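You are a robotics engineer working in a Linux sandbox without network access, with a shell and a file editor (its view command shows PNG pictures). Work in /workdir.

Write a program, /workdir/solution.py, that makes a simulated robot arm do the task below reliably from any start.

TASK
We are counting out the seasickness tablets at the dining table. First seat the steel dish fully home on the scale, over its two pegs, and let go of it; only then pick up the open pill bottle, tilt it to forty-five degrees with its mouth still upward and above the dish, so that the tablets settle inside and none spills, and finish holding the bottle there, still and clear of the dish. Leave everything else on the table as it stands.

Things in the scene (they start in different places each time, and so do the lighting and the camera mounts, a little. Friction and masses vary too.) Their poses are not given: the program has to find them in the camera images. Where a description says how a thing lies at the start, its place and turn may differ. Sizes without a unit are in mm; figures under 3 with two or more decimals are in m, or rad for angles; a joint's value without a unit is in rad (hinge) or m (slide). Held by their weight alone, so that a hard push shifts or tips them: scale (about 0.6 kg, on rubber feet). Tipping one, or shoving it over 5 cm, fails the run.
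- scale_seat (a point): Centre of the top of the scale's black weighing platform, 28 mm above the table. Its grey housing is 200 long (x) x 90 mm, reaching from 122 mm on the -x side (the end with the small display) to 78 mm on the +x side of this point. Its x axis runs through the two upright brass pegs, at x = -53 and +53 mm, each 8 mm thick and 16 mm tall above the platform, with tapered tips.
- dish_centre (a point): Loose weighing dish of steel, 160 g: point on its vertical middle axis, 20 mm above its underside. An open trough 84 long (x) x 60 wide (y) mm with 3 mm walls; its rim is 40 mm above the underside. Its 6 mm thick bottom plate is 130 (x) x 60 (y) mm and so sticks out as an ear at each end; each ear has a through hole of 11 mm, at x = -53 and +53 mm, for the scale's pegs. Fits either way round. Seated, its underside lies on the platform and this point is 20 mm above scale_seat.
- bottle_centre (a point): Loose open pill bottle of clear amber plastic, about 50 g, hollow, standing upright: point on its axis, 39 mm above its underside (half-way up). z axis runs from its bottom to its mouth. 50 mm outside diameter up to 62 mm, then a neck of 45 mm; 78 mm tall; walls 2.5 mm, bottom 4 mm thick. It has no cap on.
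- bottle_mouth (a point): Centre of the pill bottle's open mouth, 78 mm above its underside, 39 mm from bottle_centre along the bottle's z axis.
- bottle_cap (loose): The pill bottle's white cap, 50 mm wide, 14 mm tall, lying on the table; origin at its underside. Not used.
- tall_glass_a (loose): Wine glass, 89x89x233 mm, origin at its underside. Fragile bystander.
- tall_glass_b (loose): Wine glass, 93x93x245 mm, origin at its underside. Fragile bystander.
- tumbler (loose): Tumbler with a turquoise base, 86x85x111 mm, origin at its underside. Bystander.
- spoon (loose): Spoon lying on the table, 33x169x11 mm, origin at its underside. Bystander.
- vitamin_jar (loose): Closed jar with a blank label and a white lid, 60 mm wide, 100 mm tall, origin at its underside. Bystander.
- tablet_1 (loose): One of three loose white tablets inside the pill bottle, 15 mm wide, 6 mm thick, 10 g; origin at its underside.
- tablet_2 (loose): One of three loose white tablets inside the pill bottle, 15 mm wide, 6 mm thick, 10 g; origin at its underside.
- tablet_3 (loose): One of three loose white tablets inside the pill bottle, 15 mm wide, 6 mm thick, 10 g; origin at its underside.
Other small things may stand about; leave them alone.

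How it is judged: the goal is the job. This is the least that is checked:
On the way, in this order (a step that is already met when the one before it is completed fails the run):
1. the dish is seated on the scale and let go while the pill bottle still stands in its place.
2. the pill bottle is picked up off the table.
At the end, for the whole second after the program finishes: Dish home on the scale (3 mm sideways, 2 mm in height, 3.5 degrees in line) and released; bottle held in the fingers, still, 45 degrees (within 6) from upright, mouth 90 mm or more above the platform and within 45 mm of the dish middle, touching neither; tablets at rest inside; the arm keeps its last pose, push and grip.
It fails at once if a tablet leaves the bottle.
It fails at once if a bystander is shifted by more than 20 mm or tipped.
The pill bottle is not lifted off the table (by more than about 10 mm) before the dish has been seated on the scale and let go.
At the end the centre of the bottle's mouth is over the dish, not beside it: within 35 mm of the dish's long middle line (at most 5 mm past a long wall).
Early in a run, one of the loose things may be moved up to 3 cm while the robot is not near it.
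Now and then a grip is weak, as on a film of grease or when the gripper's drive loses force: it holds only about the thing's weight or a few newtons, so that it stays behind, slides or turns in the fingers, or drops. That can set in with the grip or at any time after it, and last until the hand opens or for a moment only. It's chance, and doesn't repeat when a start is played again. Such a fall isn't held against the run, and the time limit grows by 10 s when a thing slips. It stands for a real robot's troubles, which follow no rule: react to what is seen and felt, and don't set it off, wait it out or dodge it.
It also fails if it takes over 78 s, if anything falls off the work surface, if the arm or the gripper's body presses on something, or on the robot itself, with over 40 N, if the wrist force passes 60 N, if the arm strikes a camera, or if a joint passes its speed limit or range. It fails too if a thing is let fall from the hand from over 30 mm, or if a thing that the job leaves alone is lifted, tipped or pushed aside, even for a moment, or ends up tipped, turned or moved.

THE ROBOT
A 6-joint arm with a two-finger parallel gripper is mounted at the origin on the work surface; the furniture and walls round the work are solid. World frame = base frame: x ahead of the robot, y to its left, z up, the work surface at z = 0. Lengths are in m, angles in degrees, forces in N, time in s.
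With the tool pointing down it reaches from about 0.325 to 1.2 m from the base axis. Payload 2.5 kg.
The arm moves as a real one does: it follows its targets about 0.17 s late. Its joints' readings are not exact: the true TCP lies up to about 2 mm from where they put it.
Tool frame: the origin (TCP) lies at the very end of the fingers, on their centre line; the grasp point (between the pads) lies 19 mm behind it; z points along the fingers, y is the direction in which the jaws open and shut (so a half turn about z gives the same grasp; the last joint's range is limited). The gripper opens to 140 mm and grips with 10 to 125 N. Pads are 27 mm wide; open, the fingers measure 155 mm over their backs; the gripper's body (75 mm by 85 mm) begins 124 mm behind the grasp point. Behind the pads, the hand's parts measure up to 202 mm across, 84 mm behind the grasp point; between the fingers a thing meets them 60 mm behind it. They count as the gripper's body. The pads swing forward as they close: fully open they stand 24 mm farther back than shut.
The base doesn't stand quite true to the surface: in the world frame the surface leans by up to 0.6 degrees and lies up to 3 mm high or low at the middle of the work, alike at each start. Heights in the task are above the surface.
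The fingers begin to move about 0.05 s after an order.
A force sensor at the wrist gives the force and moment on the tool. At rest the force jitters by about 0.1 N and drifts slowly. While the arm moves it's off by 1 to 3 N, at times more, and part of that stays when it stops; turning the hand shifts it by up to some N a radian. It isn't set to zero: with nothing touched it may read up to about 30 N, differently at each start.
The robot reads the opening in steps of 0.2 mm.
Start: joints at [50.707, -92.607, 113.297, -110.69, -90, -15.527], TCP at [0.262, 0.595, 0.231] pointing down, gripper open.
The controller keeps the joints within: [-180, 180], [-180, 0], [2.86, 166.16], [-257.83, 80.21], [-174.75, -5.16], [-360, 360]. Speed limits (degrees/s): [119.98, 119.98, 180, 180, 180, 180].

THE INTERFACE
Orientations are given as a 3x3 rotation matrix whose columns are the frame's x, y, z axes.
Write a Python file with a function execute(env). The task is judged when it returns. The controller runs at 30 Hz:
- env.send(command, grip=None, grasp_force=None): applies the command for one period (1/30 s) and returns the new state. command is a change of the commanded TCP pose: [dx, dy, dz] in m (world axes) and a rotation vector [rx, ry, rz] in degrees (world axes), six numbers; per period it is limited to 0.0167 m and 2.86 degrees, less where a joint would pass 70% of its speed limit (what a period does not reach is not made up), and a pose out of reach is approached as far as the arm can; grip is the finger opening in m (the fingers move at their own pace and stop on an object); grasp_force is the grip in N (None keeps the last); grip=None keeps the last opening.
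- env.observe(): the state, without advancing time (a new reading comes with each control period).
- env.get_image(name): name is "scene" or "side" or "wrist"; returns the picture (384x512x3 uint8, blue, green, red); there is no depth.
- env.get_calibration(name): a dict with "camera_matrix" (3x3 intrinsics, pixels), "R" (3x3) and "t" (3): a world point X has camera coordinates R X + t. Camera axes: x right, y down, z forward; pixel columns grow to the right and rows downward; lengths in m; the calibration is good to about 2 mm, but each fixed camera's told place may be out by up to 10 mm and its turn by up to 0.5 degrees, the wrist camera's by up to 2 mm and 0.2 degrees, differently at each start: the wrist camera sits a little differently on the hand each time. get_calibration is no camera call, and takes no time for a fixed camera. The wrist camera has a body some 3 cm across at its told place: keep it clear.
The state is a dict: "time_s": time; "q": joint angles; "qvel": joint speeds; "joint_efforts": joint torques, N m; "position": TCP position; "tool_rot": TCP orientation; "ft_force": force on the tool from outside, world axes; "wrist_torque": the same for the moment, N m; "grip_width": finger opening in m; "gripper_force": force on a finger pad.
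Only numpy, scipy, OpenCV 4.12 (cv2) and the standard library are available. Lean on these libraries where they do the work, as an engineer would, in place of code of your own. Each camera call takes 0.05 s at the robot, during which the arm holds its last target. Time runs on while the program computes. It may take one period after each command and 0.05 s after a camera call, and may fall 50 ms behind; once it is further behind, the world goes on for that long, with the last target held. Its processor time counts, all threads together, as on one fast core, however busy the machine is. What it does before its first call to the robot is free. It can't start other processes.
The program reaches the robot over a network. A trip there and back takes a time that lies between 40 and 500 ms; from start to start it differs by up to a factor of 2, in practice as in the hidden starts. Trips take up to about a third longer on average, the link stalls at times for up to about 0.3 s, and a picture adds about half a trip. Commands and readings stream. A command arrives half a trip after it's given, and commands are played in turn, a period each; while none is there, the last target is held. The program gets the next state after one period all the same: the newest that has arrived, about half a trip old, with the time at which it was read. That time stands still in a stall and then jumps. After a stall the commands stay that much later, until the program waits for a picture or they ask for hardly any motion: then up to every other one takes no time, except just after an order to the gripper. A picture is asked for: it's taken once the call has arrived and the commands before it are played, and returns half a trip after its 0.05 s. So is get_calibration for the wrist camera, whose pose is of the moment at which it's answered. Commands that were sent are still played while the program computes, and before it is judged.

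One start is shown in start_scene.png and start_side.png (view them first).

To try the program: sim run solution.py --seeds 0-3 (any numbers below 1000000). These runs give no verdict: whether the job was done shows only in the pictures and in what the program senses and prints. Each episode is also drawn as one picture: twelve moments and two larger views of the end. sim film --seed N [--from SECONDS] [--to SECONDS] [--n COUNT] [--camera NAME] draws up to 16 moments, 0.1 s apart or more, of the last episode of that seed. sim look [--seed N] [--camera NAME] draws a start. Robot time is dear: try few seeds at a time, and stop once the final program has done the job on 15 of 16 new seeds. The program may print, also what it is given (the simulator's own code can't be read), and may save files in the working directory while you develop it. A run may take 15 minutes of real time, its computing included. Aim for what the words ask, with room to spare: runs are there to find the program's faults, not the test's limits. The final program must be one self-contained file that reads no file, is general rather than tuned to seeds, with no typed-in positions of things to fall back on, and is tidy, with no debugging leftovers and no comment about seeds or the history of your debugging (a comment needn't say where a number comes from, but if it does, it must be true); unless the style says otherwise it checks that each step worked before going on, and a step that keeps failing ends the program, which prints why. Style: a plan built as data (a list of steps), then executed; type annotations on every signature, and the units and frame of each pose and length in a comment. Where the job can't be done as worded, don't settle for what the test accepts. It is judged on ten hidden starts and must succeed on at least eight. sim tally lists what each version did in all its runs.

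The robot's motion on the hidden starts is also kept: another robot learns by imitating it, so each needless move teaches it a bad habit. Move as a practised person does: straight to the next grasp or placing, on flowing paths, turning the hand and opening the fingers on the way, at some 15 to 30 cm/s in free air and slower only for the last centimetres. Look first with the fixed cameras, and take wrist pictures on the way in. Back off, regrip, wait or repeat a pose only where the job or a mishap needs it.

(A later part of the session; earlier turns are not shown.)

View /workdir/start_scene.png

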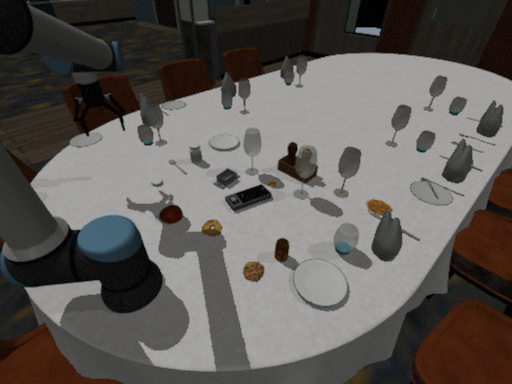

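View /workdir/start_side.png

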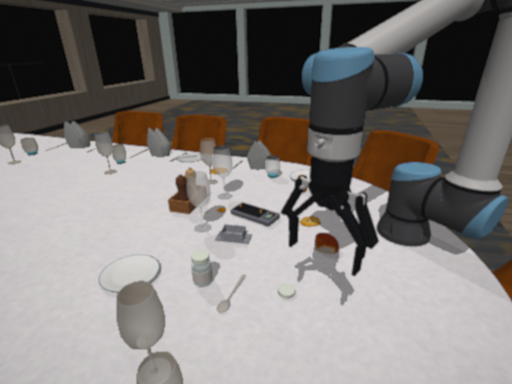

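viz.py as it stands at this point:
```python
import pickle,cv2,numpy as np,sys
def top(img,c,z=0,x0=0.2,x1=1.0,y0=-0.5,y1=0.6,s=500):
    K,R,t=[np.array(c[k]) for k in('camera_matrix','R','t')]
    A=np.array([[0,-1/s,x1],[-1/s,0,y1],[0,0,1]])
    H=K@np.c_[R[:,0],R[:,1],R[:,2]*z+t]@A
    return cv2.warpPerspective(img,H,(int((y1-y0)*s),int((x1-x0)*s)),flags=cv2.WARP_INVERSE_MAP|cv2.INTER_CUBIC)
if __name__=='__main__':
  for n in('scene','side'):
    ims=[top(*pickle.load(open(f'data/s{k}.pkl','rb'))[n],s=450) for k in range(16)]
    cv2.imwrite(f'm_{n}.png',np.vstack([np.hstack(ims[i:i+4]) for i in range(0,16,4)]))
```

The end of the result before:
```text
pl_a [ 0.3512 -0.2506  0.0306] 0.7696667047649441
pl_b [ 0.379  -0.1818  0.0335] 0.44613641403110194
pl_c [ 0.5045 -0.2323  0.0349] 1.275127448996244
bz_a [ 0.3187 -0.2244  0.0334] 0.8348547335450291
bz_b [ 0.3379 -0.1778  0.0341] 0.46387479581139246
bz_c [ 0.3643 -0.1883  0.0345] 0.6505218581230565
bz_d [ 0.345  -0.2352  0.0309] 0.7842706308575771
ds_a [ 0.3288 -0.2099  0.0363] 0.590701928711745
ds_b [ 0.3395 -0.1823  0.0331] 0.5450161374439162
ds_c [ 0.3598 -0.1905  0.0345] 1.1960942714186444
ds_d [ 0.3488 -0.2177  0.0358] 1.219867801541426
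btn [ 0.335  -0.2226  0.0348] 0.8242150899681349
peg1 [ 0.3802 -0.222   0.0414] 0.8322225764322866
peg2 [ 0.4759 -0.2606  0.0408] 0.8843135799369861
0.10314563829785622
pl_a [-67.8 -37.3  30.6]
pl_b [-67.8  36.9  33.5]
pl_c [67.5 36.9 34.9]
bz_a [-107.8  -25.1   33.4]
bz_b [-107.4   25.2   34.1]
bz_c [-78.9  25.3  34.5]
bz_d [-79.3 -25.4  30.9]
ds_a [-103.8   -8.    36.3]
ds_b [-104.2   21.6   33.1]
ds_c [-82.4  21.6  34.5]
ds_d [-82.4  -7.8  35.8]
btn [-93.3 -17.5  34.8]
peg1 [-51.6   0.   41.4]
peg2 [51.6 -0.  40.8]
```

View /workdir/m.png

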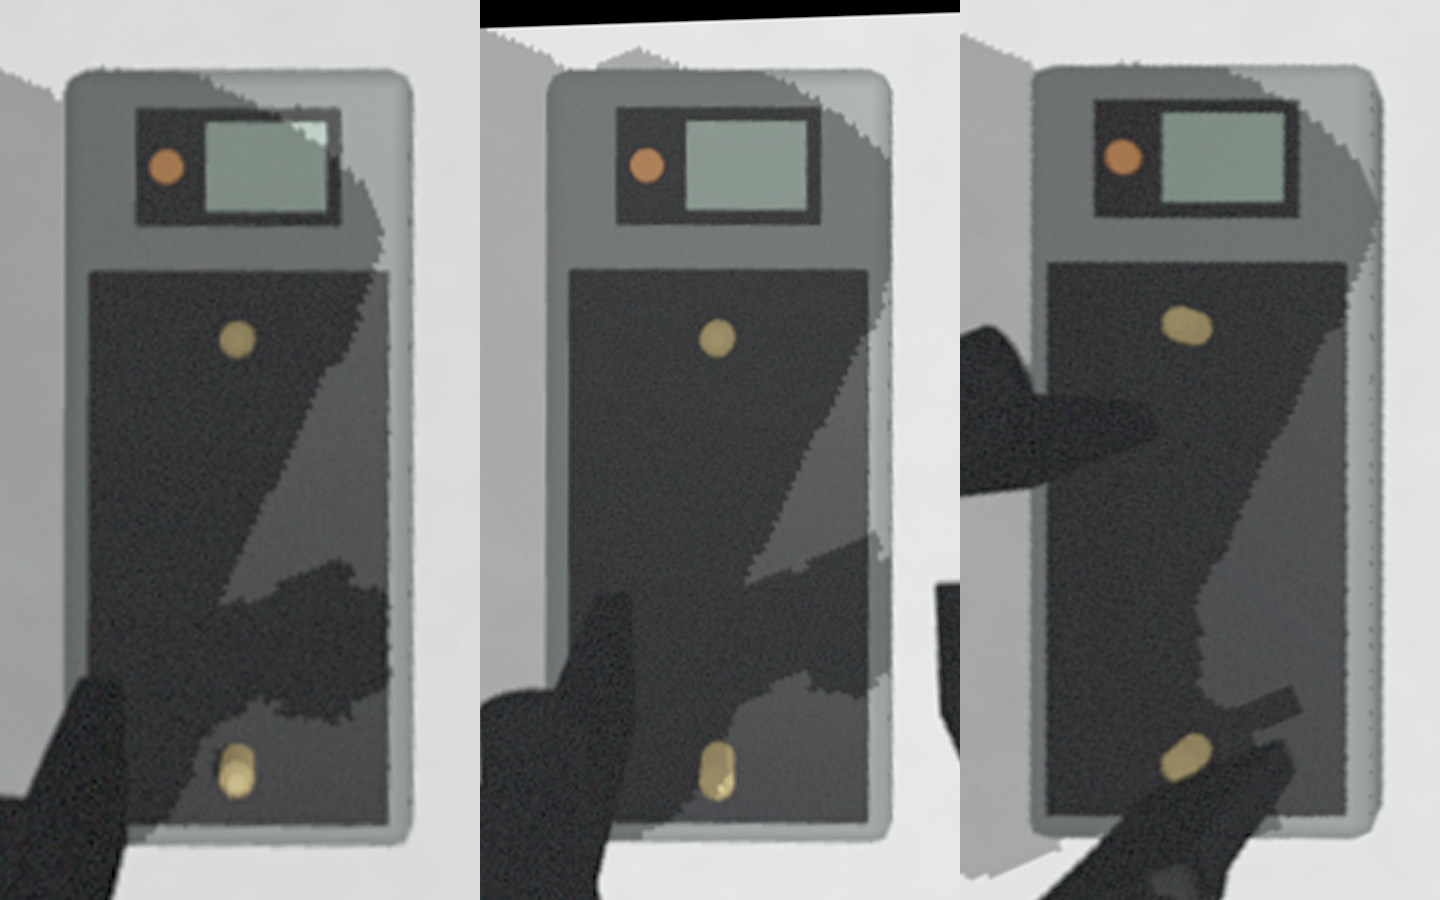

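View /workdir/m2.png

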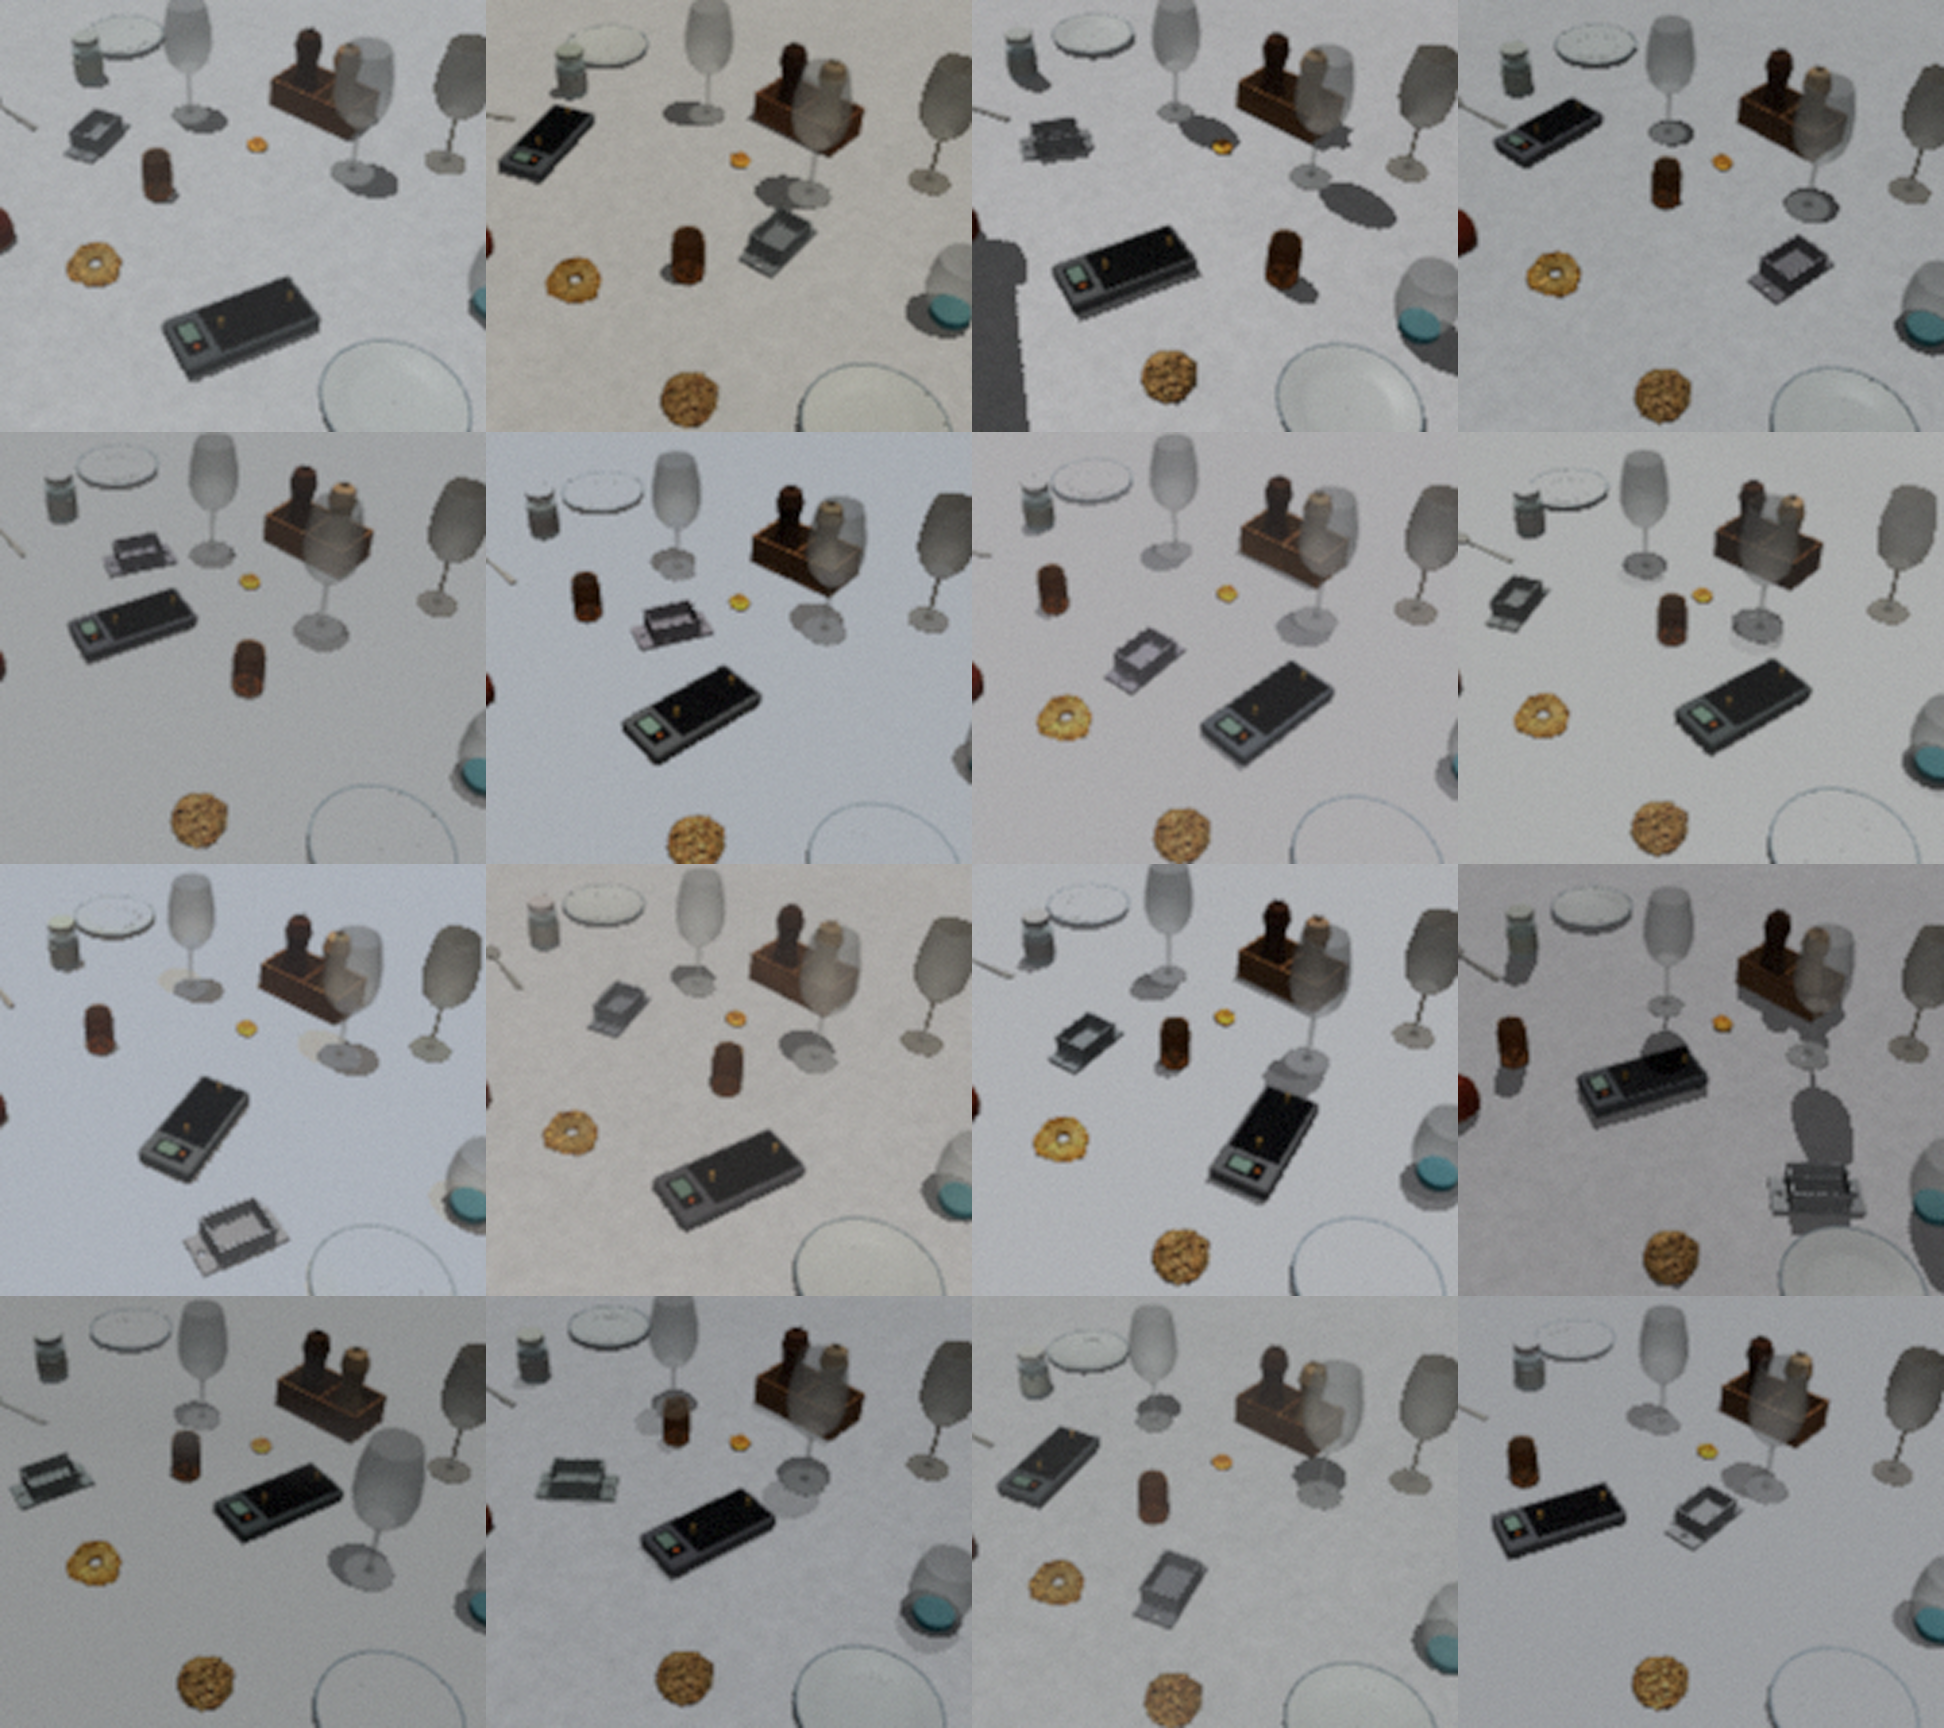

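```bash
cd /workdir; cat > p1.py <<'E'
"""Seat the weighing dish on the scale, then hold the pill bottle tilted over it.

Conventions: lengths are in m, angles in rad, forces in N and times in s, unless
a comment says otherwise. A pose is a 4x4 matrix that maps a thing's own frame to
the world (robot base) frame, unless a comment names another frame. Each thing's
own frame has z up and its origin on its underside, below its middle (for the
scale: below the middle of its platform).
"""
from __future__ import annotations

from dataclasses import dataclass, field
from typing import Any, Callable, Sequence

import cv2
import numpy as np
from scipy.ndimage import convolve1d
from scipy.optimize import least_squares
from scipy.spatial.transform import Rotation, Slerp

Array = np.ndarray
State = dict[str, Any]

# ------------------------------------------------------------------ geometry

UP = np.array([0.0, 0.0, 1.0])  # world frame


def make_pose(position: Sequence[float] | Array, rotation: Array | None = None) -> Array:
    """Pose from a position (m) and a 3x3 rotation, both in the parent frame."""
    pose = np.eye(4)
    pose[:3, 3] = position
    if rotation is not None:
        pose[:3, :3] = rotation
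    return pose


def turn(vector: Sequence[float] | Array) -> Array:
    """3x3 rotation from a rotation vector (rad)."""
    return cv2.Rodrigues(np.asarray(vector, float))[0]


def apply(pose: Array, points: Array) -> Array:
    """Points (m) of the pose's own frame, given in its parent frame."""
    return points @ pose[:3, :3].T + pose[:3, 3]


def unit(vectors: Array) -> Array:
    return vectors / (np.linalg.norm(vectors, axis=-1, keepdims=True) + 1e-12)


def heading(pose: Array) -> float:
    """Direction (rad) of the pose's x axis about world z."""
    return float(np.arctan2(pose[1, 0], pose[0, 0]))


def lean(pose: Array) -> float:
    """Angle (rad) between the pose's z axis and world z."""
    return float(np.arccos(np.clip(pose[2, 2], -1.0, 1.0)))


def raised(pose: Array, height: float) -> Array:
    """The pose moved by height (m) along world z."""
    return make_pose(height * UP) @ pose


def pointing_down(yaw: float) -> Array:
    """3x3 tool rotation with the fingers down and tool x at yaw (rad) about world z."""
    return turn(yaw * UP) @ np.diag([1.0, -1.0, -1.0])


def cast(eye: Array, points: Array, boxes: Array) -> tuple[Array, Array, Array]:
    """Cast rays from eye through points at boxes (rows: low corner, high corner).

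    All are in m, in one frame. Gives for each ray how far it gets (1 is as far as
    its point, inf a miss), which box it meets, and the axis of the face it meets.
    """
    slope = 1.0 / (points - eye + 1e-12)[:, None, :]
    low, high = (boxes[:, :3] - eye) * slope, (boxes[:, 3:6] - eye) * slope
    entry = np.minimum(low, high)
    near, far = entry.max(axis=2), np.maximum(low, high).min(axis=2)
    near[(near > far) | (far < 0)] = np.inf
    rays, box = np.arange(len(points)), near.argmin(axis=1)
    return near[rays, box], box, entry[rays, box].argmax(axis=1)


# -------------------------------------------------------------------- shapes

@dataclass
class Edges:
    """Samples along the edges that a shape shows to an eye, in the shape's frame."""
    points: Array  # m
    along: Array   # unit vectors along the edge
    across: Array  # unit vectors, square to the line of sight, to the brighter side


class Blocks:
    """A shape made of boxes, with the edges that are worth looking for."""

    def __init__(self, boxes: Array, outlines: Array) -> None:
        # boxes: low corner and high corner (mm), then brightness (the cloth is 1).
        # outlines: level rectangles as x0, x1, y0, y1, z (mm). Both in the own frame.
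        self.boxes, self.shades = boxes[:, :6] / 1000, boxes[:, 6]
        corners = np.array([[[a, c, z], [b, c, z], [b, d, z], [a, d, z]]
                            for a, b, c, d, z in outlines / 1000])
        self.starts = corners.reshape(-1, 3)
        self.spans = np.roll(corners, -1, axis=1).reshape(-1, 3) - self.starts

    def edges(self, eye: Array, spacing: float) -> Edges:
        """Visible edges, sampled every spacing (m), for an eye (m, own frame)."""
        counts = np.ceil(np.linalg.norm(self.spans, axis=1) / spacing).astype(int)
        side = np.repeat(np.arange(len(counts)), counts)
        share = (np.arange(len(side)) - (np.cumsum(counts) - counts)[side] + 0.5) / counts[side]
        points = self.starts[side] + share[:, None] * self.spans[side]
        along = unit(self.spans)[side]
        across = unit(np.cross(along, points - eye))
        both_sides = np.vstack([points + 1e-4 * across, points - 1e-4 * across])
        reach, box, face = cast(eye, both_sides, self.boxes)
        shade = np.where(np.isinf(reach), 1.0, self.shades[box] * np.where(face == 2, 1.0, 0.5))
        step = np.sign(np.subtract(*shade.reshape(2, -1)))
        seen = (step != 0) & (reach.reshape(2, -1).min(axis=0) > 0.995)
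        return Edges(points[seen], along[seen], (across * step[:, None])[seen])


class Turned:
    """A shape of convex parts that are round about z, and darker than their ground."""

    def __init__(self, *parts: Sequence[tuple[float, float]]) -> None:
        # Each part is a list of (height, radius), in mm in the own frame.
        angle = np.linspace(0, 2 * np.pi, 36, endpoint=False)
        self.parts = [np.vstack([np.c_[r * np.cos(angle), r * np.sin(angle), np.full(36, z)]
                                 for z, r in part]) / 1000 for part in parts]

    def edges(self, eye: Array, spacing: float) -> Edges:
        """Each part's outline, sampled every spacing (m), for an eye (m, own frame)."""
        sight = unit(-eye)
        right = unit(np.cross(sight, [0.6, 0.8, 0.0]))
        points, along, across = [], [], []
        for part in self.parts:
            rays = (part - eye) / ((part - eye) @ sight)[:, None]
            flat = np.c_[rays @ right, rays @ np.cross(sight, right)].astype(np.float32)
            hull = cv2.convexHull(flat, returnPoints=False).ravel()
            hull = np.append(hull, hull[0])
            steps = np.linalg.norm(np.diff(flat[hull], axis=0), axis=1) * np.linalg.norm(eye)
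            run = np.r_[0.0, np.cumsum(steps)]
            at = np.arange(spacing / 2, run[-1], spacing)
            side = np.searchsorted(run, at) - 1
            spans = np.diff(part[hull], axis=0)[side]
            samples = part[hull[side]] + ((at - run[side]) / steps[side])[:, None] * spans
            normal = unit(np.cross(spans, samples - eye))
            outward = np.sign(np.sum(normal * (samples - part.mean(axis=0)), axis=1))
            points.append(samples)
            along.append(unit(spans))
            across.append(normal * outward[:, None])
        return Edges(np.vstack(points), np.vstack(along), np.vstack(across))


Shape = Blocks | Turned

DISH = Blocks(
    np.array([[-65, -30, 0, 65, 30, 6, 0.7],      # bottom plate
              [-42, -30, 6, 42, -27, 40, 0.7],    # long walls
              [-42, 27, 6, 42, 30, 40, 0.7],
              [-42, -30, 6, -39, 30, 40, 0.7],    # end walls
              [39, -30, 6, 42, 30, 40, 0.7]]),
    np.array([[-65, 65, -30, 30, 0], [-65, 65, -30, 30, 6], [-42, 42, -30, 30, 6],
              [-39, 39, -27, 27, 6], [-42, 42, -30, 30, 40], [-39, 39, -27, 27, 40]]))
SCALE_BOXES = np.array([[-122, -45, 2, 78, 45, 20, 0.45],         # housing
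                        [-70, -38, 27.9, 70, 38, 28, 0.1],        # platform
                        [-111, -26, 24.9, -81, 26, 25, 0.1],      # bezel
                        [-107, -8, 25.2, -85, 22, 25.3, 0.8]])    # display
SCALE_MARKS = SCALE_BOXES[1:, [0, 3, 1, 4, 5]]
SCALE = Blocks(SCALE_BOXES, np.vstack([SCALE_MARKS, [[-122, 78, -45, 45, z] for z in (2, 20)]]))
SCALE_TOP = Blocks(SCALE_BOXES, SCALE_MARKS)  # without the housing's rounded edges
BOTTLE = Turned([(0, 25), (62, 25), (78, 22.5)])
GLASS = Turned([(0, 38), (3, 38)], [(25, 4), (95, 4)],
               [(105, 12), (125, 35), (155, 45), (195, 43), (238, 34)])


def finger_boxes(opening: float) -> Array:
    """Boxes (m, tool frame) round the pads and links at a jaw opening (m)."""
    half = opening / 2
    left = np.array([[-0.015, half, -0.07, 0.015, half + 0.011, 0.0],
                     [-0.021, half, -0.13, 0.021, half + 0.045, -0.055],
                     [-0.021, half / 2, -0.15, 0.021, 0.09, -0.095]])
    return np.vstack([left, left[:, [0, 4, 2, 3, 1, 5]] * [1, -1, 1, 1, -1, 1]])


# -------------------------------------------------------------------- vision

class View:
    """One picture, with its camera and the things known to block its sight."""

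    def __init__(self, image: Array, intrinsics: Array, camera: Array) -> None:
        # camera: the camera's pose in the world; intrinsics in pixels.
        self.eye = camera[:3, 3]
        self.projection = intrinsics @ np.linalg.inv(camera)[:3]
        self.focal = float(intrinsics[0, 0])
        self.blockers: list[tuple[Array, Array]] = []  # (pose, boxes in its frame)
        colour = image.astype(np.float32)
        self.grey = colour.mean(axis=2) + 15
        blue, _, red = cv2.split(cv2.GaussianBlur(colour, (0, 0), 0.6))
        warmth = np.clip((red - blue) / (red + blue + 20), 0.0, 0.3)
        self.not_amber = 100 * np.exp(-3 * warmth)  # amber things are dark in this

    def channel(self, shape: Shape) -> Array:
        """The picture in which the shape stands out best."""
        return self.not_amber if shape is BOTTLE else self.grey

    def pixels(self, points: Array) -> Array:
        """Pixel (column, row) of world points (m)."""
        scaled = apply(self.projection, points)
        return scaled[..., :2] / scaled[..., 2:]

    def edges(self, shape: Shape, pose: Array, spacing: float) -> Edges:
        """The shape's edges that no blocker hides, sampled every spacing (m)."""
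        edges = shape.edges(apply(np.linalg.inv(pose), self.eye), spacing)
        seen = np.ones(len(edges.points), bool)
        for frame, boxes in self.blockers:
            inverse = np.linalg.inv(frame)
            seen &= cast(apply(inverse, self.eye), apply(inverse @ pose, edges.points), boxes)[0] > 1
        return Edges(edges.points[seen], edges.along[seen], edges.across[seen])


def sample(image: Array, columns: Array, rows: Array) -> Array:
    return cv2.remap(image, columns.astype(np.float32, copy=False),
                     rows.astype(np.float32, copy=False), cv2.INTER_LINEAR,
                     borderMode=cv2.BORDER_REPLICATE)


def grid(reach: float, step: float) -> Array:
    """Level shifts (m) on a square grid, up to reach (m) each way."""
    line = np.arange(-round(reach / step), round(reach / step) + 1) * step
    return np.array([[x, y, 0.0] for x in line for y in line])


def spun(pose: Array, angles: Array, axis: Array = UP) -> list[Array]:
    """The pose turned by each angle (rad) about an axis of its own frame."""
    return [pose @ make_pose(np.zeros(3), turn(angle * axis)) for angle in angles]


def match(view: View, shape: Shape, poses: Sequence[Array], shifts: Array,
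          gap: float, spacing: float) -> tuple[float, Array]:
    """Best score (up to 1) and pose among all poses, each moved by all shifts (m, world).

    The score is the contrast between probes gap (m) to either side of the edges.
    """
    image = np.log(view.channel(shape))
    moves = (shifts @ view.projection[:, :3].T).astype(np.float32)
    best = (-np.inf, poses[0])
    for pose in poses:
        edges = view.edges(shape, pose, spacing)
        if len(edges.points) < 8:
            continue
        probes = np.vstack([edges.points + gap * edges.across, edges.points - gap * edges.across])
        base = apply(view.projection, apply(pose, probes)).astype(np.float32)
        u, v, w = (moves[:, k, None] + base[:, k] for k in range(3))
        bright, dark = np.hsplit(sample(image, u / w, v / w), 2)
        contrast = bright - dark
        scores = (contrast / (np.abs(contrast) + 0.15)).mean(axis=1)
        if scores.max() > best[0]:
            best = (float(scores.max()), make_pose(shifts[scores.argmax()]) @ pose)
    return best


WORK_X, WORK_Y = (0.25, 0.90), (-0.50, 0.50)  # m, world: the part of the table searched


def scan(view: View, shape: Shape, yaws: Array, spot: Sequence[float],
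         darkness: float) -> list[tuple[float, Array]]:
    """Separate places on the table where the shape may stand, as (score, pose), best first.

    Only places are tried at which spot (m, own frame, on the z axis) looks darker
    than darkness times the cloth.
    """
    image = view.channel(shape)
    tile = grid(0.05, 0.005)
    centres = np.array([[x, y, 0.0] for x in np.arange(WORK_X[0] + 0.05, WORK_X[1], 0.1)
                        for y in np.arange(WORK_Y[0] + 0.05, WORK_Y[1], 0.1)])
    shades = sample(image, *np.moveaxis(view.pixels(centres[:, None] + tile + spot), -1, 0))
    rough = [match(view, shape, spun(make_pose(centre), yaws), tile[dark], 0.005, 0.014)
             for centre, dark in zip(centres, shades < darkness * np.median(shades)) if dark.any()]
    nudges = np.radians([-6, -3, 0, 3, 6]) if len(yaws) > 1 else yaws
    found: list[tuple[float, Array]] = []
    for _, pose in sorted(rough, key=lambda item: -item[0])[:6]:
        if all(np.linalg.norm(pose[:3, 3] - other[:3, 3]) > 0.06 for _, other in found):
            found.append(match(view, shape, spun(pose, nudges), grid(0.008, 0.002), 0.004, 0.007))
    return sorted(found, key=lambda item: -item[0])


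def fit(view: View, shape: Shape, pose: Array, slack: Sequence[float]) -> tuple[float, Array]:
    """Draw a pose on to the picture's edges. Gives the share of edges found, and the pose.

    slack: how far the pose is expected to be out, along (m) and about (rad) its own axes.
    """
    image, start, change = view.channel(shape), pose, np.zeros(6)
    offsets = np.arange(-6.0, 6.01, 0.2)  # pixels, across an edge
    support = 0.0

    def moved(amount: Array) -> Array:
        step = amount * slack
        return start @ make_pose(step[:3], turn(step[3:]))

    for window in (3.0, 2.0, 1.2, 1.2):  # pixels
        edges = view.edges(shape, pose, 0.002)
        at, ahead, beside = (view.pixels(apply(pose, edges.points + 1e-4 * way))
                             for way in (0.0, edges.along, edges.across))
        inside = np.all((at > 4) & (at < np.array(image.shape[::-1]) - 5), axis=1)
        if inside.sum() < 20:
            return 0.0, pose
        normal = unit(ahead - at)[:, ::-1] * [1, -1]
        normal *= np.sign(np.sum(normal * (beside - at), axis=1))[:, None]
        points, at, normal = edges.points[inside], at[inside], normal[inside]
        profile = sample(image, *(at[:, k, None] + normal[:, k, None] * offsets for k in (0, 1)))
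        rise = convolve1d(profile, [1, 2, 3, 3, 2, 1, 0, -1, -2, -3, -3, -2, -1], axis=1) / 12
        size = np.abs(rise)
        peak = (size >= np.roll(size, 1, axis=1)) & (size > np.roll(size, -1, axis=1))
        strength = peak * size / (size + 0.15 * profile) * np.where(rise > 0, 1.0, 0.6)
        choice = (strength * np.exp(-0.5 * (offsets / window) ** 2)).argmax(axis=1)
        weight = strength[np.arange(len(at)), choice]
        target = at + normal * offsets[choice, None]

        def misses(amount: Array) -> Array:
            return np.sum((view.pixels(apply(moved(amount), points)) - target) * normal, axis=1)

        def residuals(amount: Array) -> Array:
            return np.r_[weight * np.arctan(misses(amount) / (0.4 * window)) * window, amount]

        change = least_squares(residuals, change, method="lm", max_nfev=60, xtol=1e-3).x
        pose = moved(change)
        support = float(np.mean((np.abs(misses(change)) < 1.0) & (weight > 0.2)))
    return support, pose


def camera_pose(calibration: dict[str, Array]) -> Array:
    """World pose of a camera, from its calibration."""
    return np.linalg.inv(make_pose(calibration["t"], np.asarray(calibration["R"])))

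E
cat > t1.py <<'E'
from p1 import *
import pickle,time,sys
def draw(im,v,shape,pose,col,f,sp=.004):
    e=v.edges(shape,pose,sp)
    for p in v.pixels(apply(pose,e.points)): cv2.circle(im,tuple(np.round((p+.5)*f-.5).astype(int).tolist()),1,col,-1)
if __name__=='__main__':
  ims=[]
  for k in range(int(sys.argv[1]),int(sys.argv[2])):
    im,c=pickle.load(open(f'data/s{k}.pkl','rb'))['scene']; v=View(im,c['camera_matrix'],camera_pose(c))
    big=cv2.resize(im,None,fx=2.5,fy=2.5,interpolation=cv2.INTER_CUBIC); out=f'{k} '
    for n,sh,yaws,spot,dk,col in [('scale',SCALE,np.radians(np.arange(0,360,10)),(0,0,.028),.42,(0,255,0)),('dish',DISH,np.radians(np.arange(0,180,10)),(0,0,.02),.85,(0,0,255)),('bot',BOTTLE,np.zeros(1),(0,0,.04),.8,(255,255,0)),('glass',GLASS,np.zeros(1),(0,0,.15),.95,(255,0,255))]:
        t=time.process_time(); r=scan(v,sh,yaws,spot,dk); 
        out+=f"| {n} {time.process_time()-t:.2f}s {r[0][1][:2,3].round(3)} {np.degrees(heading(r[0][1])):.0f} "+' '.join(f'{s:.2f}' for s,_ in r[:4 if n=='glass' else 2])
        for s,p in r[:3 if n=='glass' else 1]: draw(big,v,sh,p,col,2.5,.012)
    print(out); ims.append(big[290:730,430:930])
  cv2.imwrite('m.png',np.vstack([np.hstack(ims[i:i+4]) for i in range(0,len(ims),4)]))
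E
OMP_NUM_THREADS=1 OPENBLAS_NUM_THREADS=1 python3 t1.py 0 16
```

View /workdir/m.png

```text
0 | scale 0.49s [ 0.43 -0.24] -23 0.64 0.27| dish 0.67s [0.573 0.258] 14 0.56 0.36| bot 0.02s [0.542 0.065] 0 0.65 0.56| glass 0.07s [ 0.927 -0.26 ] 0 0.68 0.44 0.25 0.22
1 | scale 0.49s [0.564 0.317] 23 0.67 0.25| dish 0.57s [ 0.627 -0.163] 0 0.57 0.42| bot 0.02s [ 0.485 -0.1  ] 0 0.80 0.50| glass 0.05s [ 0.926 -0.257] 0 0.67 0.44 0.28
2 | scale 0.61s [ 0.429 -0.075] -17 0.66 0.36| dish 0.61s [0.537 0.253] 144 0.59 0.39| bot 0.02s [ 0.56  -0.243] 0 0.80 0.45| glass 0.06s [ 0.919 -0.249] 0 0.68 0.52 0.26 0.24
3 | scale 0.63s [0.59  0.299] 3 0.70 0.25| dish 0.59s [ 0.619 -0.233] -3 0.65 0.40| bot 0.02s [0.596 0.018] 0 0.75 0.46| glass 0.06s [ 0.926 -0.252] 0 0.71 0.46 0.27 0.26
4 | scale 0.43s [0.532 0.078] -20 0.63 0.42| dish 0.53s [0.645 0.217] 140 0.53 0.39| bot 0.01s [ 0.542 -0.14 ] 0 0.72 0.49| glass 0.06s [ 0.918 -0.252] 0 0.66 0.52 0.27 0.22
5 | scale 0.49s [ 0.503 -0.108] -10 0.75 0.47| dish 0.52s [0.608 0.055] 153 0.59 0.44| bot 0.01s [0.545 0.2  ] 0 0.73 0.43| glass 0.06s [ 0.923 -0.255] 0 0.68 0.41 0.27 0.27
6 | scale 0.38s [ 0.592 -0.203] -7 0.69 0.24| dish 0.51s [0.526 0.015] 3 0.62 0.39| bot 0.02s [0.525 0.242] 0 0.72 0.49| glass 0.06s [ 0.938 -0.245] 0 0.66 0.45 0.32 0.25
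7 | scale 0.62s [ 0.58 -0.21] -13 0.71 0.25| dish 0.64s [0.503 0.25 ] 23 0.61 0.38| bot 0.02s [ 0.618 -0.015] 0 0.66 0.46| glass 0.05s [ 0.917 -0.258] 0 0.64 0.46 0.24 0.24
8 | scale 0.38s [ 0.523 -0.086] 13 0.69 0.21| dish 0.50s [ 0.388 -0.27 ] 160 0.60 0.39| bot 0.01s [0.54  0.173] 0 0.64 0.44| glass 0.05s [ 0.941 -0.257] 0 0.67 0.47 0.24
9 | scale 0.29s [ 0.475 -0.218] -17 0.67 0.41| dish 0.51s [0.625 0.197] 17 0.52 0.37| bot 0.01s [ 0.608 -0.075] 0 0.68 0.43| glass 0.06s [ 0.938 -0.25 ] 0 0.65 0.31 0.25 0.24
10 | scale 0.51s [ 0.568 -0.203] 13 0.67 0.26| dish 0.54s [0.526 0.157] 7 0.64 0.42| bot 0.01s [0.602 0.02 ] 0 0.78 0.45| glass 0.05s [ 0.93  -0.248] 0 0.70 0.52 0.32 0.28
11 | scale 0.46s [ 0.538 -0.007] -23 0.61 0.30| dish 0.56s [ 0.525 -0.333] 133 0.42 0.36| bot 0.02s [0.405 0.198] 0 0.79 0.47| glass 0.06s [ 0.91 -0.26] 0 0.66 0.49 0.28 0.25
12 | scale 0.47s [ 0.67  -0.114] -16 0.70 0.30| dish 0.58s [0.417 0.193] 164 0.58 0.38| bot 0.01s [0.602 0.06 ] 0 0.57 0.44| glass 0.06s [ 0.927 -0.26 ] 0 0.67 0.45 0.36 0.27
13 | scale 0.58s [ 0.555 -0.102] -10 0.72 0.29| dish 0.55s [0.463 0.133] 143 0.57 0.46| bot 0.01s [0.68  0.115] 0 0.73 0.63| glass 0.05s [ 0.928 -0.255] 0 0.70 0.42 0.26 0.23
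14 | scale 0.33s [0.547 0.255] 17 0.60 0.21| dish 0.52s [ 0.458 -0.112] 17 0.54 0.35| bot 0.02s [0.563 0.028] 0 0.66 0.49| glass 0.06s [ 0.929 -0.244] 0 0.66 0.31 0.31 0.23
15 | scale 0.38s [0.457 0.055] -20 0.69 0.29| dish 0.50s [ 0.599 -0.107] 176 0.53 0.39| bot 0.01s [0.472 0.197] 0 0.76 0.64| glass 0.05s [ 0.922 -0.265] 0 0.67 0.43 0.27 0.26
```

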